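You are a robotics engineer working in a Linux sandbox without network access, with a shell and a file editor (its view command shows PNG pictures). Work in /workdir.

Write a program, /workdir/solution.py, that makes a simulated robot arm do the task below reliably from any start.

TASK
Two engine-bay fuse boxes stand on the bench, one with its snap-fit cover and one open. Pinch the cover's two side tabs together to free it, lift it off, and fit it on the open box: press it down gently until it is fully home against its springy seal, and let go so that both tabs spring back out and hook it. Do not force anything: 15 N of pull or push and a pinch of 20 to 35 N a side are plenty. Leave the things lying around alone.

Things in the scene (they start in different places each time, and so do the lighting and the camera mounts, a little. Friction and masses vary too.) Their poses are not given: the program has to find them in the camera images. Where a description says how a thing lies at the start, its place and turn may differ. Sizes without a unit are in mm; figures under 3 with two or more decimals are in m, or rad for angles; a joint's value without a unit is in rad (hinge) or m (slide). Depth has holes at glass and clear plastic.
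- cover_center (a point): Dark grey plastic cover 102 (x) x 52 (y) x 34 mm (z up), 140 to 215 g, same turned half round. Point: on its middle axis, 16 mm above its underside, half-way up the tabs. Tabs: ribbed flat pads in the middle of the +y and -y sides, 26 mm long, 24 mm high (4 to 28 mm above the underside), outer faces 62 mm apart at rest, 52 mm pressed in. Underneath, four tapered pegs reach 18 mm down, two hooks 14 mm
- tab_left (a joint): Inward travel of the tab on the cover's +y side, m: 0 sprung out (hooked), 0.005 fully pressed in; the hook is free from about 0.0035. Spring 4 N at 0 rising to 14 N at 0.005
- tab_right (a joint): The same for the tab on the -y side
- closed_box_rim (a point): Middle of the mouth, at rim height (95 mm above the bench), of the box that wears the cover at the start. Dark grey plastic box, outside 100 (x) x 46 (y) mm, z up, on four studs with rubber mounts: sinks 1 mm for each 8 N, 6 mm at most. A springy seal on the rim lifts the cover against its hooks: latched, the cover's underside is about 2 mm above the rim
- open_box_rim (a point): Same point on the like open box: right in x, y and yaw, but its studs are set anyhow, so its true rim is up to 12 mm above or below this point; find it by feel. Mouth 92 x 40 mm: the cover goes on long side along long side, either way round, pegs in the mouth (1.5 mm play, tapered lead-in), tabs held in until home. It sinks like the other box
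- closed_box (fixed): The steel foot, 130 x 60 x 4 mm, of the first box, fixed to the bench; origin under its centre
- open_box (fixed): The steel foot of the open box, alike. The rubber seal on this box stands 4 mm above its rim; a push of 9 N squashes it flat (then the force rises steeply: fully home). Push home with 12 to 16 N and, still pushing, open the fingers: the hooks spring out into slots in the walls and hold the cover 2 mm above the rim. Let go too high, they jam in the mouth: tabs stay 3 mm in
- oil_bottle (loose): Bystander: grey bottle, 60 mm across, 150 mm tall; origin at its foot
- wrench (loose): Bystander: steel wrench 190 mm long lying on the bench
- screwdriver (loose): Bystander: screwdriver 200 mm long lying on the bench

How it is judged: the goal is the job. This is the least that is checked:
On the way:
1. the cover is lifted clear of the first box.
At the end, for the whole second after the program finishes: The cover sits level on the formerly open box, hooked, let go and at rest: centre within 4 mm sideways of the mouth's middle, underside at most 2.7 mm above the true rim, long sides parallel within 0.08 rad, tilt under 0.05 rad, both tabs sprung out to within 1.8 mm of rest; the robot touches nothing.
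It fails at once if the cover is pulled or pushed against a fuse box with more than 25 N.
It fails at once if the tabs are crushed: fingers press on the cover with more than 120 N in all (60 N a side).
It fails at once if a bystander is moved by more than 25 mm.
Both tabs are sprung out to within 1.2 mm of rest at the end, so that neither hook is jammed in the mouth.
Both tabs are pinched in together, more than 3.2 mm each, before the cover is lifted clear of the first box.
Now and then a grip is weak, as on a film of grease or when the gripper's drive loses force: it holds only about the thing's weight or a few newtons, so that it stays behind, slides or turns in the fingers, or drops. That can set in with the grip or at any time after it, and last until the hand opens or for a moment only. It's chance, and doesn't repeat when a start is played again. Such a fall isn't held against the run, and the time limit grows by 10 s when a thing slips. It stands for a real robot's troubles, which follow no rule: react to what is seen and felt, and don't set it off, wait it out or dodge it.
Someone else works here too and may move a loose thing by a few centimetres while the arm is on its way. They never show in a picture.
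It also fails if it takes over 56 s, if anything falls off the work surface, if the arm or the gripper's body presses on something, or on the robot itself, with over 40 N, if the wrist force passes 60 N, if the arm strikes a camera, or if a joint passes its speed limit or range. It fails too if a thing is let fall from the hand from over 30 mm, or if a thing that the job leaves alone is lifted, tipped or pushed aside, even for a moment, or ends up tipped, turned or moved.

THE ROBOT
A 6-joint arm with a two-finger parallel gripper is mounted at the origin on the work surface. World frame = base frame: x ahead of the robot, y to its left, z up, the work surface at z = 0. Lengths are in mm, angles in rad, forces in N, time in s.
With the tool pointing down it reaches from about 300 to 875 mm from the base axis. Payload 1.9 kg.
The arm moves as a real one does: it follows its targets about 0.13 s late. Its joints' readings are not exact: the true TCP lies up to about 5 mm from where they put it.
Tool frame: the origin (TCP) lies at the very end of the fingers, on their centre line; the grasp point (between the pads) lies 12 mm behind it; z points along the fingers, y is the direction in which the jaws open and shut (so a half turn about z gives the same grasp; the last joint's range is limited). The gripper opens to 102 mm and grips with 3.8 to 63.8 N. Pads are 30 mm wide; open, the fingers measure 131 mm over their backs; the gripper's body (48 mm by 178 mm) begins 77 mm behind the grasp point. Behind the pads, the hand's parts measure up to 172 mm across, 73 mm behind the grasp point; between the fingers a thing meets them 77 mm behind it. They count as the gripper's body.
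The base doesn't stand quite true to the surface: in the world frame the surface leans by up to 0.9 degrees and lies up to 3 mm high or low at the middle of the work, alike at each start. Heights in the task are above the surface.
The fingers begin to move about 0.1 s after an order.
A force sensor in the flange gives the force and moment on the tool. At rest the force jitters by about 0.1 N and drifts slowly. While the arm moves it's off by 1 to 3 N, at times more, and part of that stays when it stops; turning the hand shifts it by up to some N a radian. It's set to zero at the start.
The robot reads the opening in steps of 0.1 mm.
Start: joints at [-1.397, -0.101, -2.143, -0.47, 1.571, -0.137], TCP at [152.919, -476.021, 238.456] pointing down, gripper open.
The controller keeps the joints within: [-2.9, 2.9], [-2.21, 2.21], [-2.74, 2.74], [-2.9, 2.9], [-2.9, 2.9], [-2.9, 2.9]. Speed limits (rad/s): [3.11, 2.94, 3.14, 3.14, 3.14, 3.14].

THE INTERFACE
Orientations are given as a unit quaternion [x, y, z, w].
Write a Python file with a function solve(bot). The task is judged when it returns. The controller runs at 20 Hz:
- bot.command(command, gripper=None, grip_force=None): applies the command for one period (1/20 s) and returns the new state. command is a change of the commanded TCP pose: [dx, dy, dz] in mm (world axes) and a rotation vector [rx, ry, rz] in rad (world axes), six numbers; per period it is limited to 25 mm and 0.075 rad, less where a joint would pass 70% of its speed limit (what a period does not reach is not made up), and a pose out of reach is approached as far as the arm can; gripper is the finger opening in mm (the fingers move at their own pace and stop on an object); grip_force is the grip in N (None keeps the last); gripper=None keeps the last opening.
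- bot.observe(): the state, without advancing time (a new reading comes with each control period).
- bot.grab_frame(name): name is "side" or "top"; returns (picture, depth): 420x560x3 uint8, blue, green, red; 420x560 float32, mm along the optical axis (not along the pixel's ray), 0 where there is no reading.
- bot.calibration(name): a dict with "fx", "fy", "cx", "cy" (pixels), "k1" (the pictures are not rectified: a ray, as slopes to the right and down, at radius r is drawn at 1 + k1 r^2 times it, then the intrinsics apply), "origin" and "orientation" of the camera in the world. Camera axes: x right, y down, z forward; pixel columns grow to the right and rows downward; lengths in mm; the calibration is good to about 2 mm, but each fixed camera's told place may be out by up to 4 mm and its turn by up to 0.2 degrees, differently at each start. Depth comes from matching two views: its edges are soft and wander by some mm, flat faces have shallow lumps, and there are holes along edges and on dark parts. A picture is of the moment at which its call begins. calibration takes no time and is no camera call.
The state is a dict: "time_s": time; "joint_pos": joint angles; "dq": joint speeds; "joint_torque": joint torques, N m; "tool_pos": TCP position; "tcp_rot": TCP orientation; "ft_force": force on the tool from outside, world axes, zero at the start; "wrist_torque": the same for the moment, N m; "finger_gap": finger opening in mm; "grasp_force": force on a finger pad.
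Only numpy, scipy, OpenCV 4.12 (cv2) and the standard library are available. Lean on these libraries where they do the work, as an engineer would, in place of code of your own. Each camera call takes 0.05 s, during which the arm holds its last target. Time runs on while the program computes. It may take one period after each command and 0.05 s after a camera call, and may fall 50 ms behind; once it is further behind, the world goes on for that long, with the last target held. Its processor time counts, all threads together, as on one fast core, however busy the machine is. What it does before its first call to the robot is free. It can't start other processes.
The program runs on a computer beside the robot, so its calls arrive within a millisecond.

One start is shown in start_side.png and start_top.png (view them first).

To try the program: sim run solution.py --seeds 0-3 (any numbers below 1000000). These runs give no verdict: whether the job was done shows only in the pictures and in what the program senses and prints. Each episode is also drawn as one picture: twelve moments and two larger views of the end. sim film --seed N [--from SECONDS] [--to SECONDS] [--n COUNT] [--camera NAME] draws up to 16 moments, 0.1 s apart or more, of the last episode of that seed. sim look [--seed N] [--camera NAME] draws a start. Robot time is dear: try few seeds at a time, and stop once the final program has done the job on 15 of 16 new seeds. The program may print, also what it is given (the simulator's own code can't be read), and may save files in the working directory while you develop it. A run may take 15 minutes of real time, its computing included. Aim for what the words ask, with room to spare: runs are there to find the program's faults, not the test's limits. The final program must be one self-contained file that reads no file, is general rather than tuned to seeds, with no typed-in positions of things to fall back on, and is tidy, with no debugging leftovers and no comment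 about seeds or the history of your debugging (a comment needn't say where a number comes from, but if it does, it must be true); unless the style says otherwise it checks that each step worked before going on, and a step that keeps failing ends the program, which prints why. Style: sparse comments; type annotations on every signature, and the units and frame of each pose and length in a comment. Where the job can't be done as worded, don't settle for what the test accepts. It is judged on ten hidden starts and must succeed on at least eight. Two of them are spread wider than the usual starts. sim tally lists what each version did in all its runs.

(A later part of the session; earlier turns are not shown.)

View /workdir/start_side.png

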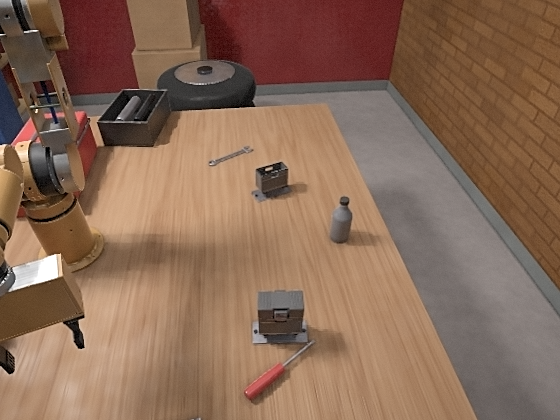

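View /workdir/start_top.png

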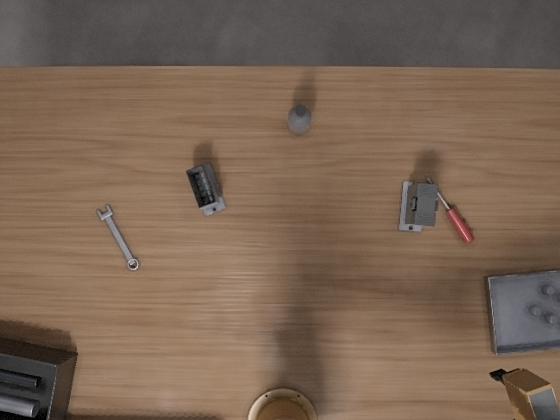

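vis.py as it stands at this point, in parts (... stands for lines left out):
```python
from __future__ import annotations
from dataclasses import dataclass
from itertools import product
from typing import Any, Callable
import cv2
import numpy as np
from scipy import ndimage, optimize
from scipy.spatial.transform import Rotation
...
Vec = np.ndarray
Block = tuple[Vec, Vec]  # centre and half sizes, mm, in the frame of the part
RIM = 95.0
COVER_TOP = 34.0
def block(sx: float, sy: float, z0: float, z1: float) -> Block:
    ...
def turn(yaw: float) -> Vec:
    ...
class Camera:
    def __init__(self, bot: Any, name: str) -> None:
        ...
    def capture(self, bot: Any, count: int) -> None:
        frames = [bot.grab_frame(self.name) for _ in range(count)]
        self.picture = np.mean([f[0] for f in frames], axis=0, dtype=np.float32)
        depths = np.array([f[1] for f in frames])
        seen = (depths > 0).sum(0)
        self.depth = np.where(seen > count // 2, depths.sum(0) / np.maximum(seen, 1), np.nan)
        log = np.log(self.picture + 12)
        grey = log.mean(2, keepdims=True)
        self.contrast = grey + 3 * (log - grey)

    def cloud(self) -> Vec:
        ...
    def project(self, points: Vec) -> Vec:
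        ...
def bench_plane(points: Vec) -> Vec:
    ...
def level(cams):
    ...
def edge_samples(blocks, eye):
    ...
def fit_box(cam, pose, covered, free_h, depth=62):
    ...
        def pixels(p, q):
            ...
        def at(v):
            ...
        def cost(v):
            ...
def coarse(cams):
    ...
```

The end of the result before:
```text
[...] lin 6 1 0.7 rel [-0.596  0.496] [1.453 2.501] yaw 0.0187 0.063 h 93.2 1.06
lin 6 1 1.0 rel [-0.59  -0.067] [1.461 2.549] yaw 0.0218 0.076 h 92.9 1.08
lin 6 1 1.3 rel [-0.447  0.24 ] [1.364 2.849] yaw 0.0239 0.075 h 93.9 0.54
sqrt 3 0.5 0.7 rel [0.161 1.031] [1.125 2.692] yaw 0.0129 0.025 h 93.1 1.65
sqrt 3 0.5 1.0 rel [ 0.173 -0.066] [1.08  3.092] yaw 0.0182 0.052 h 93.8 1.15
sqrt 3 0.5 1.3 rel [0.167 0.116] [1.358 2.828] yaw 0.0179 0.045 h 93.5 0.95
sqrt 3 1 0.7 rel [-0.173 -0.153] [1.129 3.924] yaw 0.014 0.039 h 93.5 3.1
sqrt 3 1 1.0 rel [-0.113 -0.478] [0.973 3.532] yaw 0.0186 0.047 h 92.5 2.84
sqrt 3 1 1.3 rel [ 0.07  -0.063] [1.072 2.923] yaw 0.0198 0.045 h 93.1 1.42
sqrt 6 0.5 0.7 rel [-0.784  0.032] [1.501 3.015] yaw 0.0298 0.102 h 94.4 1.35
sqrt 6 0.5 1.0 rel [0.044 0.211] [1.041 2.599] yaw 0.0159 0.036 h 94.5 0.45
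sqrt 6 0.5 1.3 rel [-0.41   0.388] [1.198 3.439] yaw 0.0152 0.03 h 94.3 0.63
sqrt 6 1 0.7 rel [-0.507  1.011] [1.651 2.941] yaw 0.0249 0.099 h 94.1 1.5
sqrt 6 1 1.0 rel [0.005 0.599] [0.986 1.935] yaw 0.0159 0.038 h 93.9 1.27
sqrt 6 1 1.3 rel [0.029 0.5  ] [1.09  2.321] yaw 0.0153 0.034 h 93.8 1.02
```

```bash
cd /workdir; python3 - <<'E'
s=open('vis.py').read()
s=s.replace("np.log(self.picture + 12)","2*np.sqrt(self.picture/100)").replace("grey + 3 *","grey + 6 *").replace("SCHED","((2,3),(1,1))").replace("**POW","**0.7")
open('vis.py','w').write(s)
E
cat > e1.py <<'E'
import pickle,os
np.set_printoptions(precision=2,suppress=True,linewidth=200)
class Arm:
    def __init__(s,bot,tilt,org):
        s.bot,s.tilt,s.org=bot,tilt,org;s.log=[];s.tag='';s.f0=np.zeros(3);s.m0=np.zeros(3)
        s.read(bot.observe());s.cp=s.pos.copy();s.cr=s.rot
    def read(s,st):
        s.st=st;s.pos=(st['tool_pos']-s.org)@s.tilt;s.rot=Rotation.from_matrix(s.tilt.T)*Rotation.from_quat(st['tcp_rot'])
        M=s.rot.as_matrix();s.yaw=np.arctan2(M[1,0],M[0,0]);T=turn(s.yaw)
        s.F=st['ft_force']@s.tilt;s.M=st['wrist_torque']@s.tilt
        s.f=(s.F-s.f0)@T;s.m=(s.M-s.m0)@T;s.gap=st['finger_gap']
    def step(s,dp=np.zeros(3),dr=np.zeros(3),g=None,gf=None):
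        s.cp=s.cp+dp;s.cr=Rotation.from_rotvec(dr)*s.cr
        s.read(s.bot.command(np.r_[s.tilt@dp,s.tilt@dr],g,gf))
        if s.tag: print(s.tag,'%.2f'%s.st['time_s'],(s.pos-s.ref)@turn(s.ry),(s.cp-s.ref)@turn(s.ry),'%.3f'%(s.yaw-s.ry),s.f,s.m,'%.1f %.1f'%(s.gap,s.st['grasp_force']),file=OUT)
    def wait(s,n,**k):
        for _ in range(n):s.step(**k)
    def tare(s):
        a=[]
        for _ in range(4): s.step();a.append(np.r_[s.F,s.M])
        s.f0,s.m0=np.mean(a,0).reshape(2,3)
    def move(s,p,yaw,v=400,**k):
        r=Rotation.from_euler('xz',[np.pi,yaw]);d=p-s.cp;w=(r*s.cr.inv()).as_rotvec()
        L=np.linalg.norm(d);n=int(max(L/v*1.57,np.linalg.norm(w)/1.2*1.57,(L*5/1500)**.5)*20)+2
        for u in np.diff(.5-.5*np.cos(np.linspace(0,np.pi,n+1))):s.step(d*u,w*u,**k)
def solve(bot):
    global OUT
    os.makedirs('logs',exist_ok=True);OUT=open('logs/e%d.txt'%len(os.listdir('logs')),'w',buffering=1)
    cams=[Camera(bot,n) for n in('top','side')]
    for c in cams:c.capture(bot,4)
    tilt,org=level(cams);bx={}
    for s,c,yaw,top,n in coarse(cams):
        if not(80<s[0]<115 and 30<s[1]<66): continue
        cov=top>120
        a=fit_box(cams[1],[*c,yaw,95 if cov else top+3],cov,not cov)[0];b=fit_box(cams[0],[*c,yaw,a[3]],cov,False)[0]
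        print(cov,a,b);bx[cov]=(a+b)/2
    A=Arm(bot,tilt,org);c=bx[True];o=bx[False]
    A.move(np.r_[c[:2],175],c[2],g=80,gf=28)
    A.ref=np.r_[c[:2],101];A.ry=c[2];A.tag='down'
    A.move(A.ref,c[2],100);A.wait(6);A.tare();A.tag='pinch';T=turn(c[2])
    for g in np.r_[np.arange(78,48,-.7),[45]*20]:
        A.step(T@[0,np.clip((0.1 if A.gap>54 else .02)*A.f[1],-1,1),0],g=g)
    A.tag='lift'
    for i in range(50):
        if A.f[2]<-12:break
        A.step(T@[0,.02*A.f[1],.5])
    else:
        A.move(np.r_[A.cp[:2],175],c[2]);A.tag='carry'
        A.move(np.r_[o[:2],175],o[2]);A.ref=np.r_[o[:2],o[3]+4];A.ry=o[2];T=turn(o[2]);A.ref[:2]+=(T@[4,3,0])[:2]
        A.move(A.ref+[0,0,30],o[2]);A.wait(6);A.tare();A.tag='ins';k=0
        for i in range(170):
            A.step(T@[.03*A.f[0],.03*A.f[1],np.clip(.04*(A.f[2]-13),-.4,.4)])
            k+=A.f[2]>12
            if k>10:break
        A.tag='rel'
        for i in range(20):A.step(g=80)
        A.move(A.cp+[0,0,70],o[2])
E
cat vis.py e1.py > x.py; sim run x.py --seeds 1-1; cat logs/e0.txt; ls pics
```

```text
seed 1: ran (22.57 s, 0.07 s of it while the program computed)
  peaks (forces smoothed over 0.04 s; joint_speed as a share of its limit): {'wrist_N': 10.33, 'joint_speed': 0.39}
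  printed:
    True [ 417.04 -163.87    0.55   95.  ] [ 415.64 -154.87    0.45   95.  ]
    False [562.69 334.5   -0.12 100.65] [562.61 337.44  -0.1  100.65]
seed 1 drawn, picture: /workdir/pics/film_9_1.png
1 run
down 2.92 [-1.54 -0.34 74.36] [ 0.   -0.   73.71] -0.007 [4.33 7.95 0.15] [ 0.07 -0.06  0.15] 80.0 0.0
down 2.98 [-0.72 -0.14 74.24] [ 0.   -0.   72.84] -0.003 [ 4.17  8.1  -0.06] [ 0.06 -0.06  0.15] 80.0 0.0
down 3.02 [-0.39 -0.27 74.19] [ 0.  -0.  71.4] -0.002 [4.51 7.45 0.34] [ 0.08 -0.05  0.14] 80.0 0.0
down 3.08 [-0.08 -0.78 74.22] [ 0.   -0.   69.42] -0.001 [4.29 7.78 0.38] [ 0.06 -0.04  0.15] 80.0 0.0
down 3.12 [ 0.24 -1.28 73.76] [ 0.   -0.   66.93] -0.001 [4.54 7.65 0.9 ] [ 0.05 -0.05  0.15] 80.0 0.0
down 3.17 [ 0.33 -1.39 72.22] [ 0.   -0.   63.97] -0.001 [4.79 7.43 0.62] [ 0.05 -0.04  0.14] 80.0 0.0
down 3.23 [ 0.26 -1.2  69.71] [ 0.   -0.   60.58] -0.001 [5.47 7.52 0.13] [ 0.05 -0.05  0.15] 80.0 0.0
down 3.27 [ 0.14 -0.93 66.55] [ 0.   -0.   56.83] -0.001 [5.27 7.71 0.07] [ 0.06 -0.05  0.14] 80.0 0.0
down 3.33 [ 0.05 -0.7  62.98] [ 0.   -0.   52.75] -0.000 [4.66 8.27 0.25] [ 0.06 -0.04  0.14] 80.0 0.0
down 3.38 [-0.   -0.53 59.11] [ 0.   -0.   48.43] -0.000 [4.52 7.82 0.14] [ 0.06 -0.05  0.15] 80.0 0.0
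down 3.42 [-0.02 -0.4  55.  ] [ 0.   -0.   43.93] -0.000 [5.82 7.82 0.56] [ 0.06 -0.05  0.15] 80.0 0.0
down 3.48 [-0.01 -0.31 50.71] [ 0.   -0.   39.32] -0.000 [5.35 7.64 0.43] [ 0.05 -0.05  0.15] 80.0 0.0
down 3.52 [ 0.02 -0.24 46.27] [ 0.   -0.   34.68] 0.000 [4.07 8.44 0.11] [ 0.05 -0.05  0.15] 80.0 0.0
down 3.58 [ 0.05 -0.17 41.7 ] [ 0.   -0.   30.07] 0.000 [ 4.72  7.73 -0.09] [ 0.06 -0.05  0.15] 80.0 0.0
down 3.62 [ 0.07 -0.09 37.03] [ 0.   -0.   25.57] 0.000 [ 4.94  7.32 -0.72] [ 0.05 -0.05  0.14] 80.0 0.0
down 3.67 [ 0.08  0.01 32.35] [ 0.   -0.   21.25] 0.001 [ 4.41  7.94 -0.36] [ 0.05 -0.04  0.14] 80.0 0.0
down 3.73 [ 0.09  0.11 27.72] [ 0.   -0.   17.17] 0.001 [ 5.69  7.88 -0.47] [ 0.05 -0.04  0.14] 80.0 0.0
down 3.77 [ 0.09  0.22 23.22] [ 0.   -0.   13.42] 0.001 [5.21 8.1  0.12] [ 0.06 -0.05  0.15] 80.0 0.0
down 3.83 [ 0.09  0.33 18.94] [ 0.   -0.   10.03] 0.001 [ 4.94  7.6  -0.38] [ 0.06 -0.05  0.14] 80.0 0.0
down 3.88 [ 0.08  0.44 14.93] [ 0.   -0.    7.07] 0.001 [ 4.73  8.27 -0.38] [ 0.05 -0.05  0.15] 80.0 0.0
down 3.92 [ 0.06  0.55 11.26] [ 0.   -0.    4.58] 0.001 [ 4.38  7.92 -0.49] [ 0.05 -0.05  0.14] 80.0 0.0
down 3.98 [0.01 0.6  8.01] [ 0.  -0.   2.6] 0.001 [ 4.26  8.32 -0.76] [ 0.06 -0.04  0.14] 80.0 0.0
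down 4.03 [-0.05  0.57  5.31] [ 0.   -0.    1.16] 0.001 [ 3.89  8.37 -0.21] [ 0.06 -0.05  0.15] 80.0 0.0
down 4.08 [-0.1   0.48  3.19] [ 0.   -0.    0.29] 0.001 [ 4.98  8.21 -0.27] [ 0.06 -0.04  0.16] 80.0 0.0
down 4.12 [-0.13  0.37  1.65] [ 0. -0. -0.] 0.001 [ 4.62  7.59 -0.08] [ 0.06 -0.04  0.14] 80.0 0.0
down 4.17 [-0.14  0.27  0.67] [ 0. -0. -0.] 0.000 [4.89 7.71 0.16] [ 0.05 -0.05  0.14] 80.0 0.0
down 4.22 [-0.13  0.15  0.26] [ 0. -0. -0.] 0.000 [ 4.81  7.62 -0.25] [ 0.06 -0.05  0.16] 80.0 0.0
down 4.28 [-0.06 -0.03  0.32] [ 0. -0. -0.] 0.000 [4.86 7.79 0.02] [ 0.06 -0.04  0.15] 80.0 0.0
down 4.33 [ 0.02 -0.2   0.48] [ 0. -0. -0.] 0.000 [4.69 7.89 0.2 ] [ 0.06 -0.04  0.15] 80.0 0.0
down 4.38 [ 0.05 -0.26  0.53] [ 0. -0. -0.] 0.000 [4.84 7.99 0.24] [ 0.05 -0.05  0.14] 80.0 0.0
down 4.42 [ 0.05 -0.28  0.55] [ 0. -0. -0.] 0.000 [4.57 7.76 0.22] [ 0.06 -0.05  0.15] 80.0 0.0
down 4.47 [ 0.05 -0.29  0.55] [ 0. -0. -0.] 0.000 [4.58 7.99 0.16] [ 0.07 -0.04  0.15] 80.0 0.0
down 4.53 [ 0.04 -0.3   0.56] [ 0. -0. -0.] 0.000 [4.88 8.   0.07] [ 0.05 -0.04  0.15] 80.0 0.0
down 4.58 [ 0.04 -0.3   0.56] [ 0. -0. -0.] 0.000 [4.86 7.86 0.12] [ 0.05 -0.03  0.15] 80.0 0.0
down 4.62 [ 0.04 -0.31  0.56] [ 0. -0. -0.] 0.000 [4.62 7.88 0.05] [ 0.05 -0.04  0.15] 80.0 0.0
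pinch 4.67 [ 0.01 -0.27  0.52] [ 0.    0.79 -0.  ] 0.000 [-0.33 -0.13 -0.18] [ 0.   -0.   -0.01] 80.0 0.0
pinch 4.72 [-0.09 -0.11  0.39] [ 0.    0.78 -0.  ] 0.000 [ 0.04 -0.16  0.09] [-0.01 -0.01 -0.01] 80.0 0.0
pinch 4.78 [-0.27  0.19  0.19] [ 0.    0.76 -0.  ] 0.000 [0.06 0.13 0.34] [0.01 0.   0.01] 78.6 0.0
pinch 4.83 [-0.4  0.4  0.1] [ 0.    0.77 -0.  ] -0.000 [0.33 0.14 0.04] [ 0. -0. -0.] 77.8 0.0
pinch 4.88 [-0.42  0.43  0.16] [ 0.    0.79 -0.  ] -0.000 [ 0.27 -0.02  0.43] [ 0.   -0.01 -0.01] 77.0 0.0
pinch 4.92 [-0.39  0.38  0.25] [ 0.    0.78 -0.  ] -0.000 [ 0.04 -0.05  0.22] [-0.01 -0.01 -0.01] 76.3 0.0
pinch 4.97 [-0.39  0.37  0.28] [ 0.    0.78 -0.  ] -0.001 [-0.06 -0.28  0.29] [ 0.   -0.01 -0.  ] 75.6 0.0
pinch 5.03 [-0.38  0.36  0.28] [ 0.    0.75 -0.  ] -0.001 [-0.01 -0.16  0.26] [ 0.   -0.01 -0.01] 74.9 0.0
pinch 5.08 [-0.39  0.36  0.29] [ 0.    0.74 -0.  ] -0.001 [ 0.02 -0.34  0.26] [-0.06 -0.01  0.  ] 74.1 0.1
pinch 5.12 [-0.38  0.26  0.36] [ 0.   0.7 -0. ] -0.001 [ 0.13 -1.94  0.4 ] [-0.32 -0.    0.01] 73.5 0.8
pinch 5.17 [-0.41  0.13  0.44] [ 0.    0.51 -0.  ] -0.001 [ 0.05 -2.96 -0.06] [-0.56 -0.02  0.03] 72.8 1.4
pinch 5.22 [-0.42  0.06  0.49] [ 0.    0.21 -0.  ] -0.001 [ 0.05 -3.48 -0.19] [-0.66  0.    0.03] 72.2 1.7
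pinch 5.28 [-0.42  0.06  0.49] [-0.   -0.14 -0.  ] -0.001 [ 0.26 -3.51  0.06] [-0.67  0.03  0.02] 71.4 1.7
pinch 5.33 [-0.39 -0.01  0.54] [-0.   -0.49 -0.  ] -0.001 [-0.53 -3.46 -0.38] [-0.68  0.08  0.02] 70.7 1.7
pinch 5.38 [-0.26 -0.23  0.68] [-0.   -0.83 -0.  ] -0.001 [-1.08 -3.59 -1.71] [-0.66  0.19 -0.01] 70.1 1.7
pinch 5.42 [-0.11 -0.49  0.73] [-0.   -1.19 -0.  ] -0.000 [-1.61 -3.54 -1.78] [-0.61  0.32 -0.03] 69.3 1.7
pinch 5.47 [ 0.03 -0.74  0.69] [-0.   -1.55 -0.  ] 0.000 [-2.19 -3.03 -1.43] [-0.57  0.4  -0.05] 68.6 1.5
pinch 5.53 [ 0.12 -1.05  0.63] [-0.   -1.85 -0.  ] 0.001 [-2.02 -3.2  -0.79] [-0.54  0.43 -0.05] 67.9 1.4
pinch 5.58 [ 0.13 -1.42  0.56] [-0.   -2.17 -0.  ] 0.001 [-2.13 -3.03 -0.68] [-0.55  0.45 -0.05] 67.2 1.4
pinch 5.62 [ 0.1  -1.81  0.53] [-0.   -2.47 -0.  ] 0.001 [-2.19 -2.37 -0.57] [-0.51  0.4  -0.05] 66.5 1.3
pinch 5.67 [ 0.06 -2.18  0.5 ] [-0.   -2.71 -0.  ] 0.000 [-1.65 -2.28 -0.51] [-0.48  0.35 -0.03] 65.8 1.2
pinch 5.72 [ 0.05 -2.51  0.5 ] [-0.   -2.94 -0.  ] 0.000 [-1.92 -2.47 -0.43] [-0.51  0.35 -0.03] 65.1 1.3
pinch 5.78 [ 0.04 -2.83  0.51] [-0.   -3.18 -0.  ] 0.000 [-1.88 -2.45 -0.36] [-0.55  0.33 -0.04] 64.5 1.4
pinch 5.83 [ 0.03 -3.13  0.52] [-0.   -3.43 -0.  ] 0.000 [-1.84 -3.42 -0.35] [-0.61  0.32 -0.02] 63.7 1.5
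pinch 5.88 [ 0.02 -3.43  0.55] [-0.   -3.77 -0.  ] 0.000 [-1.89 -3.52 -0.66] [-0.68  0.31 -0.02] 63.0 1.7
pinch 5.92 [ 0.06 -3.6   0.5 ] [-0.   -4.12 -0.  ] 0.000 [-1.94 -1.62 -0.28] [-0.34  0.33 -0.01] 62.4 4.4
pinch 5.97 [ 0.06 -3.68  0.36] [-0.   -4.28 -0.  ] 0.000 [-2.3  -0.79  0.86] [-0.19  0.34 -0.02] 61.7 5.2
pinch 6.03 [ 0.08 -3.9   0.32] [-0.   -4.36 -0.  ] 0.000 [-2.11 -0.5   0.99] [-0.06  0.34 -0.03] 61.0 5.9
pinch 6.08 [ 0.09 -4.08  0.27] [-0.   -4.41 -0.  ] 0.000 [-1.96 -0.11  1.88] [ 0.04  0.34 -0.03] 60.3 6.6
pinch 6.12 [ 0.09 -4.2   0.25] [-0.   -4.43 -0.  ] 0.000 [-1.71  0.42  1.86] [ 0.12  0.34 -0.03] 59.6 7.2
pinch 6.17 [ 0.1  -4.28  0.25] [-0.   -4.38 -0.  ] 0.000 [-2.19  1.04  2.24] [ 0.2   0.37 -0.03] 59.0 7.8
pinch 6.22 [ 0.1  -4.31  0.26] [-0.   -4.28 -0.  ] 0.000 [-1.83  1.12  2.3 ] [ 0.22  0.37 -0.04] 58.3 8.5
pinch 6.28 [ 0.1  -4.31  0.26] [-0.   -4.17 -0.  ] 0.000 [-2.09  1.07  2.53] [ 0.22  0.37 -0.03] 57.5 9.2
pinch 6.33 [ 0.1  -4.31  0.26] [-0.   -4.06 -0.  ] 0.000 [-1.95  1.04  2.36] [ 0.22  0.37 -0.04] 56.9 9.9
pinch 6.38 [ 0.1  -4.31  0.26] [-0.   -3.96 -0.  ] 0.000 [-2.12  1.35  2.54] [ 0.22  0.37 -0.04] 56.2 10.5
pinch 6.42 [ 0.1  -4.32  0.27] [-0.   -3.82 -0.  ] 0.000 [-1.84  1.12  2.72] [ 0.22  0.37 -0.05] 55.6 11.2
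pinch 6.47 [ 0.1  -4.32  0.28] [-0.   -3.71 -0.  ] 0.000 [-1.8   0.98  3.12] [ 0.22  0.36 -0.05] 54.9 11.8
pinch 6.53 [ 0.1  -4.32  0.28] [-0.   -3.61 -0.  ] 0.000 [-2.04  0.72  2.92] [ 0.22  0.37 -0.05] 54.1 12.5
pinch 6.58 [ 0.11 -4.34  0.33] [-0.   -3.54 -0.  ] -0.000 [-2.26  1.41  3.1 ] [ 0.22  0.38 -0.06] 53.5 13.2
pinch 6.62 [ 0.11 -4.32  0.4 ] [-0.   -3.51 -0.  ] -0.000 [-1.25  1.23  2.95] [ 0.22  0.27 -0.04] 52.8 14.3
pinch 6.67 [ 0.06 -4.19  0.4 ] [-0.   -3.49 -0.  ] -0.000 [-0.92  1.29  2.81] [0.32 0.13 0.03] 52.1 24.4
pinch 6.72 [ 0.01 -4.11  0.42] [ 0.   -3.46 -0.  ] -0.000 [-0.52  0.61  3.33] [0.19 0.04 0.05] 52.0 30.9
pinch 6.78 [-0.01 -4.09  0.47] [-0.   -3.45 -0.  ] -0.000 [-0.24  0.54  3.03] [0.14 0.02 0.04] 52.0 31.0
pinch 6.83 [-0.03 -4.06  0.49] [-0.   -3.44 -0.  ] -0.001 [-0.14  0.38  3.14] [ 0.09 -0.01  0.04] 52.0 31.0
pinch 6.88 [-0.07 -4.03  0.49] [-0.   -3.43 -0.  ] -0.001 [0.22 0.29 2.91] [ 0.05 -0.06  0.05] 52.0 31.0
pinch 6.92 [-0.08 -3.99  0.49] [-0.   -3.42 -0.  ] -0.001 [ 0.35 -0.08  2.88] [-0.03 -0.08  0.05] 52.0 31.0
pinch 6.97 [-0.08 -3.95  0.49] [-0.   -3.43 -0.  ] -0.000 [ 0.09 -0.41  2.97] [-0.1  -0.08  0.05] 52.0 31.0
pinch 7.03 [-0.08 -3.91  0.48] [-0.   -3.43 -0.  ] -0.000 [ 0.2  -0.71  3.03] [-0.16 -0.08  0.04] 52.0 31.0
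pinch 7.08 [-0.08 -3.88  0.48] [-0.   -3.45 -0.  ] -0.000 [ 0.31 -1.1   3.18] [-0.21 -0.07  0.04] 52.0 31.0
pinch 7.12 [-0.08 -3.86  0.47] [-0.   -3.47 -0.  ] -0.000 [ 0.37 -1.35  3.21] [-0.25 -0.07  0.03] 52.0 31.0
pinch 7.17 [-0.08 -3.84  0.46] [-0.  -3.5 -0. ] -0.000 [ 0.4  -1.46  2.91] [-0.28 -0.08  0.04] 52.0 31.0
pinch 7.22 [-0.08 -3.84  0.46] [-0.   -3.53 -0.  ] -0.000 [ 0.34 -1.77  2.95] [-0.3  -0.07  0.04] 52.0 31.0
pinch 7.28 [-0.08 -3.83  0.45] [-0.   -3.56 -0.  ] -0.000 [ 0.29 -1.84  2.81] [-0.31 -0.07  0.03] 52.0 31.0
pinch 7.33 [-0.08 -3.83  0.45] [-0.  -3.6 -0. ] -0.000 [ 0.39 -1.73  2.95] [-0.31 -0.07  0.04] 52.0 31.0
pinch 7.38 [-0.08 -3.83  0.45] [-0.   -3.63 -0.  ] -0.000 [ 0.28 -1.44  2.83] [-0.3  -0.07  0.04] 52.0 31.0
pinch 7.42 [-0.06 -3.86  0.48] [-0.   -3.66 -0.  ] -0.000 [-0.12 -1.33  2.82] [-0.26 -0.04  0.04] 52.0 31.0
pinch 7.47 [-0.06 -3.86  0.48] [-0.   -3.69 -0.  ] -0.000 [ 0.15 -1.28  3.09] [-0.25 -0.04  0.03] 52.0 31.0
pinch 7.53 [-0.06 -3.86  0.48] [-0.   -3.71 -0.  ] -0.000 [ 0.1  -1.16  2.69] [-0.25 -0.05  0.04] 52.0 31.0
pinch 7.58 [-0.06 -3.86  0.48] [-0.   -3.74 -0.  ] -0.000 [ 0.13 -1.43  2.94] [-0.25 -0.05  0.04] 52.0 31.0
pinch 7.62 [-0.06 -3.86  0.48] [-0.   -3.77 -0.  ] -0.000 [ 0.38 -1.19  2.84] [-0.25 -0.05  0.04] 52.0 31.0
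pinch 7.67 [-0.06 -3.86  0.48] [-0.   -3.79 -0.  ] -0.000 [ 0.1  -1.27  2.9 ] [-0.26 -0.04  0.04] 52.0 31.0
pinch 7.72 [-0.06 -3.86  0.48] [-0.   -3.81 -0.  ] -0.000 [ 0.19 -1.36  2.73] [-0.25 -0.04  0.05] 52.0 31.0
pinch 7.78 [-0.06 -3.86  0.48] [-0.   -3.84 -0.  ] -0.000 [ 0.21 -1.28  2.87] [-0.26 -0.05  0.04] 52.0 31.0
lift 7.83 [-0.06 -3.86  0.48] [-0.   -3.87  0.5 ] -0.000 [ 0.29 -1.2   3.02] [-0.25 -0.05  0.03] 52.0 31.0
lift 7.88 [-0.06 -3.86  0.48] [-0.   -3.89  1.  ] -0.000 [ 0.19 -1.4   2.82] [-0.25 -0.04  0.04] 52.0 31.0
lift 7.92 [-0.06 -3.86  0.53] [-0.   -3.92  1.5 ] 0.000 [-0.06 -1.45  2.9 ] [-0.26 -0.05  0.03] 52.0 31.0
lift 7.97 [-0.15 -3.72  0.62] [-0.   -3.95  2.  ] 0.000 [ 0.8  -2.1   2.67] [-0.37 -0.15  0.02] 52.0 31.0
lift 8.03 [-0.21 -3.63  0.95] [-0.   -3.99  2.5 ] 0.000 [ 0.78 -1.55  2.02] [-0.37 -0.18  0.01] 52.0 31.0
lift 8.07 [-0.21 -3.63  1.48] [-0.   -4.02  3.  ] 0.000 [ 0.63 -1.38  1.5 ] [-0.32 -0.18  0.01] 52.0 31.0
lift 8.12 [-0.23 -3.61  2.02] [-0.   -4.05  3.5 ] 0.000 [ 1.04 -1.85  0.45] [-0.3  -0.16  0.01] 52.0 31.0
lift 8.18 [-0.26 -3.59  2.52] [-0.   -4.09  4.  ] 0.000 [ 0.81 -1.51 -0.22] [-0.32 -0.15  0.02] 52.0 31.0
lift 8.22 [-0.3  -3.55  2.98] [-0.   -4.12  4.5 ] 0.000 [ 0.26 -1.53 -1.63] [-0.33 -0.08  0.04] 52.0 31.0
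lift 8.28 [-0.35 -3.49  3.39] [-0.   -4.15  5.  ] 0.000 [-0.25 -1.54 -2.18] [-0.38 -0.03  0.06] 52.0 31.0
lift 8.32 [-0.32 -3.54  3.91] [-0.   -4.18  5.5 ] 0.000 [ 0.06 -1.34 -1.96] [-0.32 -0.01  0.05] 52.0 31.0
lift 8.38 [-0.27 -3.62  4.47] [-0.  -4.2  6. ] 0.000 [-0.19 -1.06 -1.43] [-0.21 -0.02  0.03] 51.9 30.9
lift 8.43 [-0.23 -3.7   5.04] [-0.   -4.23  6.5 ] 0.000 [-0.17 -0.73 -1.97] [-0.12 -0.01  0.01] 51.9 30.9
lift 8.47 [-0.18 -3.76  5.6 ] [-0.   -4.24  7.  ] 0.000 [ 0.13 -0.4  -2.16] [-0.06 -0.01 -0.  ] 51.9 30.9
lift 8.53 [-0.11 -3.81  6.16] [-0.   -4.25  7.5 ] 0.000 [-0.05 -0.   -2.01] [-0.02 -0.   -0.01] 51.9 30.9
lift 8.57 [-0.07 -3.89  6.73] [-0.   -4.25  8.  ] 0.000 [-0.03 -0.23 -1.99] [ 0.   -0.   -0.01] 51.9 30.9
lift 8.62 [-0.03 -3.96  7.3 ] [-0.   -4.25  8.5 ] 0.000 [ 0.25 -0.13 -1.74] [ 0.    0.   -0.01] 51.9 30.9
lift 8.68 [ 0.   -4.04  7.87] [-0.   -4.26  9.  ] 0.000 [-0.2  -0.11 -1.98] [-0. -0. -0.] 51.9 30.9
lift 8.72 [ 0.03 -4.09  8.43] [-0.   -4.26  9.5 ] 0.000 [ 0.13 -0.11 -2.  ] [-0. -0. -0.] 51.9 30.9
lift 8.78 [ 0.05 -4.14  8.97] [-0.   -4.26 10.  ] 0.000 [ 0.07 -0.06 -2.14] [ 0.   -0.   -0.01] 51.9 30.9
lift 8.82 [ 0.06 -4.17  9.5 ] [-0.   -4.26 10.5 ] 0.000 [-0.16 -0.32 -1.75] [ 0.    0.   -0.01] 51.9 30.9
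lift 8.88 [ 0.07 -4.2  10.02] [-0.   -4.27 11.  ] 0.000 [-0.18 -0.15 -1.57] [-0.  0. -0.] 51.9 30.9
lift 8.93 [ 0.07 -4.22 10.53] [-0.   -4.27 11.5 ] 0.000 [-0.38  0.19 -1.92] [-0.    0.   -0.01] 51.9 30.9
lift 8.97 [ 0.04 -4.27 11.04] [-0.   -4.27 12.  ] 0.000 [-0.36  0.11 -2.14] [0. 0. 0.] 51.9 30.9
lift 9.03 [-0.   -4.33 11.56] [-0.   -4.26 12.5 ] 0.000 [-0.05 -0.38 -2.17] [-0.    0.01 -0.01] 51.9 30.9
lift 9.07 [-0.03 -4.36 12.06] [-0.   -4.27 13.  ] 0.000 [-0.16 -0.36 -2.  ] [ 0.    0.02 -0.01] 51.9 30.9
lift 9.12 [-0.05 -4.39 12.57] [-0.   -4.28 13.5 ] 0.000 [-0.23 -0.01 -1.76] [-0.    0.   -0.02] 51.9 30.9
lift 9.18 [-0.05 -4.4  13.07] [-0.   -4.28 14.  ] 0.000 [ 0.2  -0.52 -1.74] [-0.01  0.01 -0.01] 51.9 30.9
lift 9.22 [-0.05 -4.42 13.58] [-0.   -4.29 14.5 ] 0.000 [ 0.5  -0.33 -1.64] [-0.   -0.   -0.01] 51.9 30.9
lift 9.28 [-0.06 -4.42 14.08] [-0.  -4.3 15. ] 0.000 [ 0.08  0.13 -1.99] [-0.01  0.   -0.01] 51.9 30.9
lift 9.32 [-0.06 -4.43 14.58] [-0.   -4.29 15.5 ] 0.000 [-0.03  0.16 -1.69] [-0.  0. -0.] 51.9 30.9
lift 9.38 [-0.06 -4.45 15.08] [-0.   -4.29 16.  ] 0.000 [-0.47 -0.51 -1.78] [ 0.    0.01 -0.01] 51.9 30.9
lift 9.43 [-0.06 -4.45 15.58] [-0.  -4.3 16.5] 0.000 [-0.05  0.16 -2.07] [-0.   -0.   -0.01] 51.9 30.9
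lift 9.47 [-0.07 -4.46 16.09] [-0.  -4.3 17. ] 0.000 [ 0.   -0.3  -1.82] [-0.    0.01 -0.01] 51.9 30.9
lift 9.53 [-0.07 -4.46 16.59] [-0.  -4.3 17.5] 0.000 [-0.13 -0.18 -1.95] [ 0.    0.   -0.01] 51.9 30.9
lift 9.57 [-0.07 -4.47 17.09] [-0.   -4.31 18.  ] 0.000 [ 0.35  0.05 -1.4 ] [-0.   -0.   -0.01] 51.9 30.9
lift 9.62 [-0.08 -4.48 17.59] [-0.   -4.31 18.5 ] 0.000 [ 0.05 -0.3  -1.39] [ 0.01 -0.   -0.  ] 51.9 30.9
lift 9.68 [-0.08 -4.49 18.09] [-0.   -4.31 19.  ] 0.000 [ 0.5  -0.18 -1.84] [-0.01  0.   -0.01] 51.9 30.9
lift 9.72 [-0.08 -4.49 18.59] [-0.   -4.32 19.5 ] 0.000 [ 0.28 -0.48 -1.76] [-0.01  0.   -0.01] 51.9 30.9
lift 9.78 [-0.09 -4.5  19.09] [-0.   -4.33 20.  ] 0.000 [-0.22  0.01 -1.39] [-0.   -0.   -0.01] 51.9 30.9
lift 9.82 [-0.09 -4.51 19.59] [-0.   -4.33 20.5 ] 0.000 [-0.03 -0.07 -1.58] [ 0.    0.   -0.01] 51.9 30.9
lift 9.88 [-0.09 -4.51 20.09] [-0.   -4.33 21.  ] 0.000 [-0.09 -0.04 -1.66] [ 0.01  0.01 -0.01] 51.9 30.9
< truncated lines 148-234 >
...64] [-0.   -0.01  0.  ] 51.9 30.9
ins 14.28 [ 0.48  0.15 28.36] [ 0.1  -0.08 26.4 ] -0.000 [-0.07  0.04  0.48] [-0.01 -0.01  0.  ] 51.9 30.9
ins 14.32 [ 0.56  0.2  28.  ] [ 0.1  -0.07 26.  ] -0.000 [-0.14  0.05  0.64] [ 0.   -0.01 -0.  ] 51.9 30.9
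ins 14.38 [ 0.52  0.19 27.54] [ 0.1  -0.07 25.6 ] -0.000 [-0.33 -0.08  0.68] [ 0.   -0.    0.01] 51.9 30.9
ins 14.43 [ 0.42  0.13 27.01] [ 0.09 -0.07 25.2 ] -0.000 [ 0.14 -0.15  0.17] [-0.01 -0.    0.  ] 51.9 30.9
ins 14.47 [ 0.31  0.07 26.48] [ 0.09 -0.08 24.8 ] -0.000 [-0.33  0.24  0.08] [-0.   -0.01 -0.  ] 51.9 30.9
ins 14.53 [ 0.22  0.03 25.98] [ 0.08 -0.07 24.4 ] -0.000 [-0.4   0.15  0.21] [-0. -0.  0.] 51.9 30.9
ins 14.57 [ 0.17 -0.   25.51] [ 0.07 -0.07 24.  ] -0.000 [-0.12  0.29  0.36] [-0.01 -0.   -0.  ] 51.9 30.9
ins 14.62 [ 0.15 -0.04 25.07] [ 0.06 -0.06 23.6 ] -0.000 [0.15 0.22 0.34] [-0. -0.  0.] 51.9 30.9
ins 14.68 [ 0.16 -0.11 24.63] [ 0.07 -0.05 23.2 ] -0.000 [0.31 0.11 0.22] [-0.01 -0.01  0.01] 51.9 30.9
ins 14.72 [ 0.17 -0.16 24.21] [ 0.08 -0.05 22.8 ] -0.000 [ 0.03 -0.06  0.55] [-0.01 -0.01  0.01] 51.9 30.9
ins 14.78 [ 0.18 -0.19 23.79] [ 0.08 -0.05 22.4 ] -0.000 [ 0.28 -0.04  0.24] [0. 0. 0.] 51.9 30.8
ins 14.82 [ 0.2  -0.19 23.4 ] [ 0.09 -0.05 22.  ] -0.000 [ 0.08 -0.35  1.16] [-0.01  0.    0.01] 51.9 30.8
ins 14.88 [ 0.25 -0.15 23.07] [ 0.09 -0.06 21.6 ] -0.000 [-0.11 -0.05  1.46] [-0.02  0.03  0.  ] 51.9 30.8
ins 14.93 [ 0.29 -0.12 22.75] [ 0.09 -0.06 21.2 ] -0.000 [-0.59 -0.27  1.81] [-0.04  0.04  0.01] 52.0 30.8
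ins 14.97 [ 0.31 -0.11 22.4 ] [ 0.07 -0.07 20.8 ] -0.000 [-0.46 -0.25  2.22] [-0.05  0.05 -0.  ] 52.0 30.8
ins 15.03 [ 0.32 -0.1  22.04] [ 0.06 -0.08 20.4 ] -0.000 [-0.49 -0.77  2.29] [-0.05  0.07 -0.  ] 52.0 30.8
ins 15.07 [ 0.32 -0.09 21.67] [ 0.04 -0.1  20.  ] -0.000 [-0.54 -0.21  2.7 ] [-0.05  0.07  0.  ] 52.0 30.8
ins 15.12 [ 0.32 -0.08 21.29] [ 0.02 -0.11 19.6 ] -0.000 [-0.96 -0.69  3.27] [-0.06  0.07 -0.  ] 52.0 30.8
ins 15.18 [ 0.32 -0.08 20.91] [-0.   -0.13 19.21] -0.000 [-0.9  -0.52  3.32] [-0.06  0.08 -0.  ] 52.0 30.8
ins 15.22 [ 0.31 -0.08 20.54] [-0.03 -0.15 18.82] 0.000 [-0.93 -0.37  3.41] [-0.06  0.08  0.  ] 52.0 30.7
ins 15.28 [ 0.3  -0.08 20.16] [-0.06 -0.16 18.44] 0.000 [-1.31  0.01  3.56] [-0.05  0.08  0.01] 52.0 30.7
ins 15.32 [ 0.28 -0.09 19.79] [-0.1  -0.16 18.06] 0.000 [-0.87 -0.32  3.9 ] [-0.05  0.08  0.  ] 52.0 30.7
ins 15.38 [ 0.26 -0.09 19.42] [-0.12 -0.17 17.7 ] 0.000 [-0.76 -0.62  4.4 ] [-0.05  0.07  0.01] 52.0 30.7
ins 15.43 [ 0.24 -0.1  19.05] [-0.15 -0.18 17.35] 0.000 [-0.81 -0.5   5.16] [-0.05  0.06  0.01] 52.0 30.7
ins 15.47 [ 0.22 -0.1  18.69] [-0.17 -0.2  17.04] 0.000 [-1.02 -0.49  5.26] [-0.05  0.06  0.01] 52.0 30.7
ins 15.53 [ 0.21 -0.1  18.36] [-0.2  -0.21 16.73] 0.000 [-1.35 -0.08  5.73] [-0.03  0.06  0.02] 52.0 30.7
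ins 15.57 [ 0.23 -0.09 18.1 ] [-0.24 -0.22 16.44] 0.000 [-1.55 -0.28  6.3 ] [-0.02  0.09  0.02] 52.0 30.7
ins 15.62 [ 0.24 -0.07 17.85] [-0.29 -0.23 16.17] 0.000 [-1.69 -0.33  6.58] [-0.01  0.1   0.01] 52.0 30.7
ins 15.68 [ 0.24 -0.07 17.61] [-0.34 -0.23 15.92] 0.000 [-1.95 -0.26  7.47] [-0.    0.1   0.02] 52.0 30.7
ins 15.72 [ 0.25 -0.06 17.4 ] [-0.4  -0.24 15.69] 0.000 [-1.95 -0.35  7.77] [-0.    0.11  0.01] 52.0 30.6
ins 15.78 [ 0.26 -0.04 17.23] [-0.46 -0.25 15.48] 0.000 [-2.1  -0.03  7.87] [-0.    0.14  0.02] 52.0 30.6
ins 15.82 [ 0.21 -0.04 17.01] [-0.52 -0.25 15.28] 0.000 [-2.35  0.8   7.51] [0.17 0.15 0.06] 51.9 28.5
ins 15.88 [ 0.13  0.   16.81] [-0.59 -0.23 15.06] 0.000 [-2.46  0.77  7.73] [0.23 0.16 0.08] 51.8 28.3
ins 15.93 [ 0.15  0.02 16.67] [-0.66 -0.21 14.85] 0.000 [-2.66  0.9   8.05] [0.18 0.17 0.06] 51.8 28.2
ins 15.97 [ 0.17  0.03 16.54] [-0.74 -0.18 14.65] 0.000 [-2.67  0.56  8.66] [0.17 0.19 0.05] 51.8 28.2
ins 16.02 [ 0.18  0.04 16.42] [-0.82 -0.16 14.48] 0.000 [-3.03  0.57  9.15] [0.16 0.19 0.05] 51.8 28.2
ins 16.07 [ 0.1   0.06 16.22] [-0.92 -0.15 14.32] 0.000 [-2.82  0.93  8.62] [0.28 0.19 0.09] 51.8 28.0
ins 16.12 [-0.2  -0.07 15.78] [-1.   -0.12 14.15] 0.000 [-6.09 -1.15  9.26] [-0.18  0.92 -0.06] 51.8 28.0
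ins 16.18 [-0.51 -0.25 15.3 ] [-1.18 -0.15 14.  ] 0.000 [-5.79 -0.33  9.25] [-0.16  0.83  0.01] 51.7 28.0
ins 16.23 [-0.65 -0.33 15.03] [-1.36 -0.16 13.85] 0.000 [-5.74 -0.05  9.45] [-0.1   0.81  0.03] 51.7 28.0
ins 16.27 [-1.08 -0.36 14.5 ] [-1.53 -0.16 13.71] 0.000 [-6.28  0.63  1.62] [ 0.04  1.39 -0.03] 51.7 28.0
ins 16.32 [-1.91 -0.73 13.36] [-1.72 -0.15 13.31] -0.000 [-4.19  1.28  1.57] [0.22 0.94 0.01] 51.7 28.0
ins 16.38 [-2.34 -1.04 12.59] [-1.84 -0.11 12.91] -0.000 [-3.33 -0.06  1.92] [ 0.07  0.73 -0.03] 51.7 28.0
ins 16.43 [-2.44 -1.27 12.17] [-1.94 -0.11 12.51] -0.001 [-3.25 -0.38  1.12] [ 0.03  0.76 -0.04] 51.7 28.0
ins 16.48 [-2.36 -1.25 12.  ] [-2.04 -0.12 12.11] -0.001 [-4.16 -0.38  1.35] [-0.03  0.88 -0.06] 51.7 28.0
ins 16.52 [-2.31 -1.16 11.86] [-2.16 -0.13 11.71] -0.001 [-4.52 -0.67  1.48] [-0.12  0.96 -0.07] 51.7 28.0
ins 16.57 [-2.29 -1.06 11.7 ] [-2.3  -0.15 11.31] -0.001 [-4.46 -0.85  2.08] [-0.2   0.98 -0.08] 51.7 28.0
ins 16.62 [-2.31 -0.94 11.51] [-2.43 -0.18 10.91] -0.001 [-4.72 -1.11  2.42] [-0.26  0.98 -0.1 ] 51.7 28.0
ins 16.68 [-2.36 -0.82 11.31] [-2.58 -0.21 10.51] -0.001 [-4.94 -1.24  2.43] [-0.25  0.97 -0.1 ] 51.7 28.0
ins 16.73 [-2.43 -0.69 11.08] [-2.72 -0.25 10.11] -0.000 [-4.85 -0.79  2.6 ] [-0.21  0.94 -0.09] 51.7 28.0
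ins 16.77 [-2.5  -0.58 10.84] [-2.87 -0.27  9.71] -0.000 [-4.26 -1.    2.45] [-0.17  0.9  -0.08] 51.7 28.0
ins 16.82 [-2.59 -0.49 10.57] [-3.   -0.3   9.31] -0.000 [-4.39 -0.73  2.32] [-0.12  0.85 -0.07] 51.7 28.0
ins 16.88 [-2.69 -0.43 10.27] [-3.13 -0.32  8.91] 0.000 [-4.09 -0.4   2.31] [-0.07  0.8  -0.05] 51.7 28.0
ins 16.93 [-2.81 -0.39  9.93] [-3.25 -0.34  8.51] 0.000 [-3.65 -0.2   2.31] [-0.04  0.76 -0.05] 51.7 28.0
ins 16.98 [-2.93 -0.38  9.56] [-3.36 -0.34  8.11] 0.000 [-3.61 -0.31  2.22] [-0.02  0.71 -0.04] 51.7 28.0
ins 17.02 [-3.06 -0.4   9.15] [-3.47 -0.35  7.71] 0.000 [-3.57 -0.23  2.26] [-0.01  0.67 -0.05] 51.7 28.0
ins 17.07 [-3.17 -0.44  8.73] [-3.58 -0.36  7.31] 0.000 [-3.22 -0.33  1.76] [-0.    0.66 -0.03] 51.7 28.0
ins 17.12 [-3.39 -0.54  8.16] [-3.67 -0.37  6.91] 0.000 [-2.67  0.37  0.67] [ 0.04  0.56 -0.03] 51.7 28.0
ins 17.18 [-3.53 -0.63  7.64] [-3.75 -0.36  6.51] 0.000 [-2.2   0.61  0.66] [ 0.06  0.5  -0.01] 51.7 28.0
ins 17.23 [-3.55 -0.65  7.27] [-3.82 -0.34  6.11] -0.000 [-2.54  0.31  0.75] [ 0.    0.5  -0.03] 51.7 28.0
ins 17.27 [-3.56 -0.62  6.97] [-3.9  -0.33  5.71] -0.000 [-2.69 -0.09  2.06] [-0.02  0.54 -0.03] 51.7 28.0
ins 17.32 [-3.55 -0.57  6.72] [-3.98 -0.33  5.31] -0.000 [-2.66 -0.37  1.9 ] [-0.06  0.6  -0.03] 51.7 28.0
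ins 17.38 [-3.56 -0.53  6.44] [-4.06 -0.34  4.91] -0.000 [-2.48 -0.63  2.14] [-0.08  0.61 -0.02] 51.7 28.0
ins 17.43 [-3.59 -0.5   6.13] [-4.13 -0.36  4.51] -0.000 [-2.36 -0.7   2.53] [-0.1   0.59 -0.02] 51.7 28.0
ins 17.48 [-3.62 -0.48  5.8 ] [-4.2  -0.38  4.11] -0.000 [-2.08 -0.5   3.37] [-0.11  0.57 -0.01] 51.7 28.0
ins 17.52 [-3.65 -0.47  5.47] [-4.26 -0.4   3.72] -0.000 [-1.7  -0.77  3.78] [-0.1   0.55 -0.02] 51.7 28.0
ins 17.57 [-3.69 -0.47  5.13] [-4.31 -0.42  3.35] -0.000 [-2.02 -0.65  3.9 ] [-0.11  0.53 -0.01] 51.7 28.0
ins 17.62 [-3.72 -0.47  4.78] [-4.37 -0.44  2.99] -0.000 [-1.92 -0.51  4.47] [-0.1   0.52 -0.  ] 51.7 28.0
ins 17.68 [-3.75 -0.47  4.44] [-4.43 -0.46  2.65] -0.000 [-1.8  -0.78  4.71] [-0.1   0.5  -0.01] 51.7 28.0
ins 17.73 [-3.78 -0.47  4.11] [-4.49 -0.48  2.32] -0.000 [-1.32  0.03  5.07] [-0.08  0.47 -0.  ] 51.7 28.0
ins 17.77 [-3.82 -0.48  3.78] [-4.53 -0.48  2.  ] -0.000 [-1.21 -0.37  5.48] [-0.07  0.44 -0.  ] 51.7 27.9
ins 17.82 [-3.85 -0.48  3.47] [-4.56 -0.49  1.7 ] -0.000 [-0.85 -0.16  5.76] [-0.07  0.41  0.  ] 51.7 27.9
ins 17.88 [-3.89 -0.49  3.16] [-4.59 -0.49  1.41] -0.000 [-0.52 -0.51  6.26] [-0.07  0.38 -0.01] 51.7 27.9
ins 17.93 [-3.92 -0.49  2.86] [-4.6  -0.51  1.14] -0.000 [-0.42 -0.31  6.54] [-0.06  0.36 -0.01] 51.7 27.9
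ins 17.98 [-3.95 -0.49  2.57] [-4.62 -0.52  0.88] -0.000 [-0.37 -0.36  6.87] [-0.04  0.33  0.  ] 51.7 27.9
ins 18.02 [-3.96 -0.52  2.28] [-4.63 -0.53  0.63] -0.000 [ 0.85 -0.49  6.29] [-0.1   0.07  0.06] 51.7 28.0
ins 18.07 [-3.96 -0.55  2.01] [-4.6  -0.54  0.37] -0.000 [ 0.82 -0.26  7.27] [-0.08  0.09  0.05] 51.7 28.0
ins 18.12 [-3.96 -0.55  1.76] [-4.58 -0.55  0.14] -0.000 [ 0.95 -0.74  7.43] [-0.07  0.08  0.06] 51.7 28.0
ins 18.18 [-3.96 -0.55  1.51] [-4.55 -0.57 -0.09] -0.000 [ 0.91 -0.92  7.76] [-0.08  0.08  0.05] 51.7 28.0
ins 18.23 [-3.93 -0.53  1.31] [-4.52 -0.6  -0.3 ] -0.000 [ 0.54 -1.12  8.25] [-0.12  0.13  0.05] 51.7 28.0
ins 18.27 [-3.91 -0.51  1.11] [-4.5  -0.63 -0.49] -0.000 [ 0.78 -1.14  8.38] [-0.15  0.17  0.05] 51.7 28.0
ins 18.32 [-3.89 -0.49  0.93] [-4.48 -0.67 -0.67] -0.000 [ 0.32 -1.31  8.81] [-0.17  0.2   0.05] 51.7 28.0
ins 18.38 [-3.87 -0.48  0.78] [-4.47 -0.71 -0.84] -0.000 [ 0.17 -1.53  9.54] [-0.19  0.26  0.06] 51.7 28.0
ins 18.43 [-3.83 -0.46  0.66] [-4.47 -0.75 -0.98] -0.000 [-0.42 -1.64  9.85] [-0.25  0.32  0.07] 51.7 28.0
ins 18.48 [-3.8  -0.44  0.56] [-4.48 -0.8  -1.1 ] -0.000 [-0.57 -1.89 10.38] [-0.26  0.37  0.06] 51.7 28.0
ins 18.52 [-3.78 -0.42  0.48] [-4.5  -0.86 -1.21] -0.000 [-0.83 -1.76 10.81] [-0.28  0.43  0.06] 51.7 28.0
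ins 18.57 [-3.77 -0.41  0.42] [-4.52 -0.91 -1.29] -0.000 [-0.83 -1.78 10.75] [-0.3   0.45  0.06] 51.7 28.0
ins 18.62 [-3.77 -0.41  0.38] [-4.55 -0.97 -1.38] -0.000 [-0.93 -2.17 10.92] [-0.3   0.47  0.06] 51.7 28.0
ins 18.68 [-3.77 -0.41  0.34] [-4.57 -1.03 -1.47] -0.000 [-0.86 -2.06 11.01] [-0.29  0.47  0.07] 51.7 28.0
ins 18.73 [-3.78 -0.41  0.32] [-4.6  -1.09 -1.55] -0.000 [-0.89 -1.99 11.33] [-0.29  0.47  0.07] 51.7 28.0
ins 18.77 [-3.76 -0.42  0.3 ] [-4.63 -1.15 -1.61] 0.000 [-0.31 -2.02 10.95] [-0.28  0.31  0.1 ] 51.7 28.0
ins 18.82 [-3.77 -0.42  0.27] [-4.64 -1.21 -1.7 ] 0.000 [-0.   -1.95 11.3 ] [-0.28  0.3   0.09] 51.7 28.0
ins 18.88 [-3.78 -0.43  0.25] [-4.64 -1.27 -1.76] 0.000 [-0.3  -2.   11.26] [-0.28  0.3   0.08] 51.7 28.0
ins 18.93 [-3.78 -0.43  0.23] [-4.64 -1.33 -1.83] 0.000 [ 0.02 -1.84 11.51] [-0.27  0.29  0.08] 51.7 28.0
ins 18.98 [-3.79 -0.43  0.21] [-4.64 -1.39 -1.89] 0.000 [-0.09 -2.   11.64] [-0.26  0.29  0.08] 51.7 28.0
ins 19.02 [-3.79 -0.43  0.19] [-4.65 -1.45 -1.95] 0.000 [-0.22 -2.   11.96] [-0.26  0.28  0.08] 51.7 28.0
ins 19.07 [-3.79 -0.44  0.17] [-4.65 -1.51 -1.99] 0.000 [ 0.12 -2.11 11.81] [-0.25  0.29  0.08] 51.7 28.0
ins 19.12 [-3.8  -0.44  0.15] [-4.65 -1.57 -2.04] 0.000 [-0.34 -2.17 11.69] [-0.25  0.29  0.07] 51.7 28.0
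ins 19.18 [-3.81 -0.44  0.14] [-4.66 -1.64 -2.09] 0.000 [-0.01 -1.93 12.14] [-0.24  0.27  0.08] 51.7 28.0
ins 19.23 [-3.81 -0.44  0.13] [-4.66 -1.69 -2.12] 0.001 [ 0.13 -1.97 11.96] [-0.23  0.27  0.07] 51.7 28.0
ins 19.27 [-3.82 -0.45  0.11] [-4.66 -1.75 -2.17] 0.001 [ 0.24 -1.92 12.01] [-0.22  0.25  0.07] 51.7 28.0
ins 19.32 [-3.83 -0.45  0.1 ] [-4.65 -1.81 -2.2 ] 0.001 [ 0.22 -1.84 12.11] [-0.21  0.26  0.07] 51.7 28.0
ins 19.38 [-3.83 -0.46  0.09] [-4.64 -1.87 -2.24] 0.001 [ 0.23 -1.91 12.26] [-0.21  0.25  0.06] 51.7 28.0
ins 19.43 [-3.84 -0.46  0.08] [-4.64 -1.92 -2.27] 0.001 [ 0.44 -1.7  12.35] [-0.2   0.23  0.06] 51.7 28.0
ins 19.48 [-3.84 -0.46  0.08] [-4.62 -1.97 -2.3 ] 0.001 [ 0.5  -1.46 12.23] [-0.19  0.23  0.06] 51.7 28.0
ins 19.52 [-3.85 -0.47  0.07] [-4.61 -2.02 -2.33] 0.001 [ 0.47 -1.99 12.2 ] [-0.18  0.22  0.06] 51.7 28.0
ins 19.57 [-3.85 -0.47  0.06] [-4.59 -2.08 -2.36] 0.001 [ 0.61 -1.56 12.4 ] [-0.18  0.22  0.06] 51.7 28.0
ins 19.62 [-3.86 -0.47  0.06] [-4.58 -2.12 -2.38] 0.001 [ 0.39 -1.89 12.41] [-0.18  0.22  0.06] 51.7 28.0
ins 19.68 [-3.86 -0.48  0.04] [-4.56 -2.18 -2.41] 0.001 [ 0.3  -1.74 12.48] [-0.2   0.19  0.05] 51.7 28.0
ins 19.73 [-3.84 -0.51  0.04] [-4.55 -2.23 -2.43] 0.001 [ 0.18 -1.2  12.21] [-0.11  0.22  0.06] 51.7 28.0
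rel 19.77 [-3.82 -0.55  0.03] [-4.55 -2.23 -2.43] 0.001 [ 0.23 -1.12 12.09] [-0.03  0.27  0.06] 51.7 28.0
rel 19.82 [-3.81 -0.57  0.02] [-4.55 -2.23 -2.43] 0.001 [ 0.03 -0.9  12.41] [0.01 0.28 0.06] 51.7 28.0
rel 19.88 [-3.77 -0.63 -0.02] [-4.55 -2.23 -2.43] 0.001 [ 1.99 -0.48 10.12] [-0.  -0.3  0.1] 58.3 7.7
rel 19.93 [-4.2  -0.93 -0.7 ] [-4.55 -2.23 -2.43] 0.001 [ 0.18 -0.5   1.48] [-0.01 -0.02  0.  ] 70.1 0.0
rel 19.98 [-5.   -1.41 -1.89] [-4.55 -2.23 -2.43] 0.001 [-0.33 -0.47  1.93] [-0.02 -0.    0.  ] 76.6 0.0
rel 20.02 [-5.45 -1.78 -2.72] [-4.55 -2.23 -2.43] 0.001 [-0.17  0.01  1.49] [-0.01  0.    0.01] 78.8 0.0
rel 20.07 [-5.48 -2.   -3.02] [-4.55 -2.23 -2.43] 0.001 [-0.29 -0.33  1.83] [-0.01 -0.    0.01] 79.5 0.0
rel 20.12 [-5.36 -2.19 -3.06] [-4.55 -2.23 -2.43] 0.001 [-0.25  0.03  2.04] [-0.   -0.01  0.01] 79.9 0.0
rel 20.18 [-5.26 -2.35 -3.08] [-4.55 -2.23 -2.43] 0.001 [-0.2   0.12  2.14] [-0.01 -0.01  0.01] 80.0 0.0
rel 20.23 [-5.21 -2.47 -3.11] [-4.55 -2.23 -2.43] 0.000 [0.07 0.22 2.22] [-0.01 -0.    0.01] 80.0 0.0
rel 20.27 [-5.16 -2.57 -3.13] [-4.55 -2.23 -2.43] 0.000 [-0.   0.2  2. ] [-0.   -0.01 -0.  ] 80.0 0.0
rel 20.32 [-5.13 -2.64 -3.15] [-4.55 -2.23 -2.43] 0.000 [-0.04 -0.02  1.91] [ 0.   -0.01  0.  ] 80.0 0.0
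rel 20.38 [-5.11 -2.68 -3.16] [-4.55 -2.23 -2.43] 0.000 [-0.05 -0.33  1.91] [-0.01 -0.    0.01] 80.0 0.0
rel 20.43 [-5.1  -2.71 -3.18] [-4.55 -2.23 -2.43] 0.000 [0.3  0.09 1.59] [ 0.   -0.01  0.01] 80.0 0.0
rel 20.48 [-5.1  -2.73 -3.18] [-4.55 -2.23 -2.43] 0.000 [-0.01  0.16  1.64] [-0.   -0.01  0.01] 80.0 0.0
rel 20.52 [-5.1  -2.74 -3.19] [-4.55 -2.23 -2.43] -0.000 [0.17 0.03 1.79] [ 0.   -0.01  0.01] 80.0 0.0
rel 20.57 [-5.1  -2.75 -3.2 ] [-4.55 -2.23 -2.43] -0.000 [-0.06 -0.08  1.63] [-0.   -0.01  0.  ] 80.0 0.0
rel 20.62 [-5.11 -2.75 -3.2 ] [-4.55 -2.23 -2.43] -0.000 [ 0.06 -0.21  1.51] [-0.   -0.01  0.  ] 80.0 0.0
rel 20.68 [-5.11 -2.75 -3.21] [-4.55 -2.23 -2.43] 0.000 [ 0.14 -0.12  1.83] [-0.   -0.01  0.  ] 80.0 0.0
rel 20.73 [-5.11 -2.75 -3.21] [-4.55 -2.23 -2.43] 0.000 [-0.08 -0.31  1.78] [-0.01 -0.01  0.01] 80.0 0.0
rel 20.77 [-5.12 -2.76 -3.21] [-4.55 -2.23 -1.01] 0.000 [ 0.03 -0.06  1.9 ] [-0.   -0.01  0.  ] 80.0 0.0
rel 20.82 [-5.27 -2.85 -3.35] [-4.55 -2.23  3.13] 0.000 [ 0.12 -0.07  2.04] [ 0.   -0.02  0.  ] 80.0 0.0
rel 20.88 [-5.9  -3.23 -3.35] [-4.55 -2.23  9.65] 0.000 [-0.25 -0.78  0.76] [ 0.01 -0.01  0.01] 80.0 0.0
rel 20.93 [-6.67 -3.72 -1.72] [-4.55 -2.23 18.03] 0.000 [ 0.04 -0.6   0.47] [-0.01  0.01  0.02] 80.0 0.0
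rel 20.98 [-6.87 -3.91  2.97] [-4.55 -2.23 27.59] 0.000 [ 0.08 -0.25  0.29] [-0.   -0.    0.01] 80.0 0.0
rel 21.02 [-6.45 -3.74 10.76] [-4.55 -2.23 37.55] 0.000 [0.16 0.22 0.74] [ 0.   -0.01  0.01] 80.0 0.0
rel 21.07 [-5.82 -3.48 20.47] [-4.55 -2.23 47.11] 0.000 [-0.78 -0.97  1.62] [-0.   -0.01  0.  ] 80.0 0.0
rel 21.12 [-5.21 -3.24 31.04] [-4.55 -2.23 55.49] 0.000 [0.04 0.73 1.86] [ 0.01 -0.    0.  ] 80.0 0.0
rel 21.18 [-4.65 -3.03 41.59] [-4.55 -2.23 62.02] 0.000 [-0.2  -0.1   0.58] [-0.01 -0.01  0.  ] 80.0 0.0
rel 21.23 [-4.17 -2.85 51.32] [-4.55 -2.23 66.15] -0.000 [-0.86 -0.65  0.82] [-0.  0.  0.] 80.0 0.0
rel 21.27 [-3.75 -2.7  59.49] [-4.55 -2.23 67.57] -0.000 [0.3  0.46 1.86] [ 0.   -0.    0.01] 80.0 0.0
film_9_1.png
```

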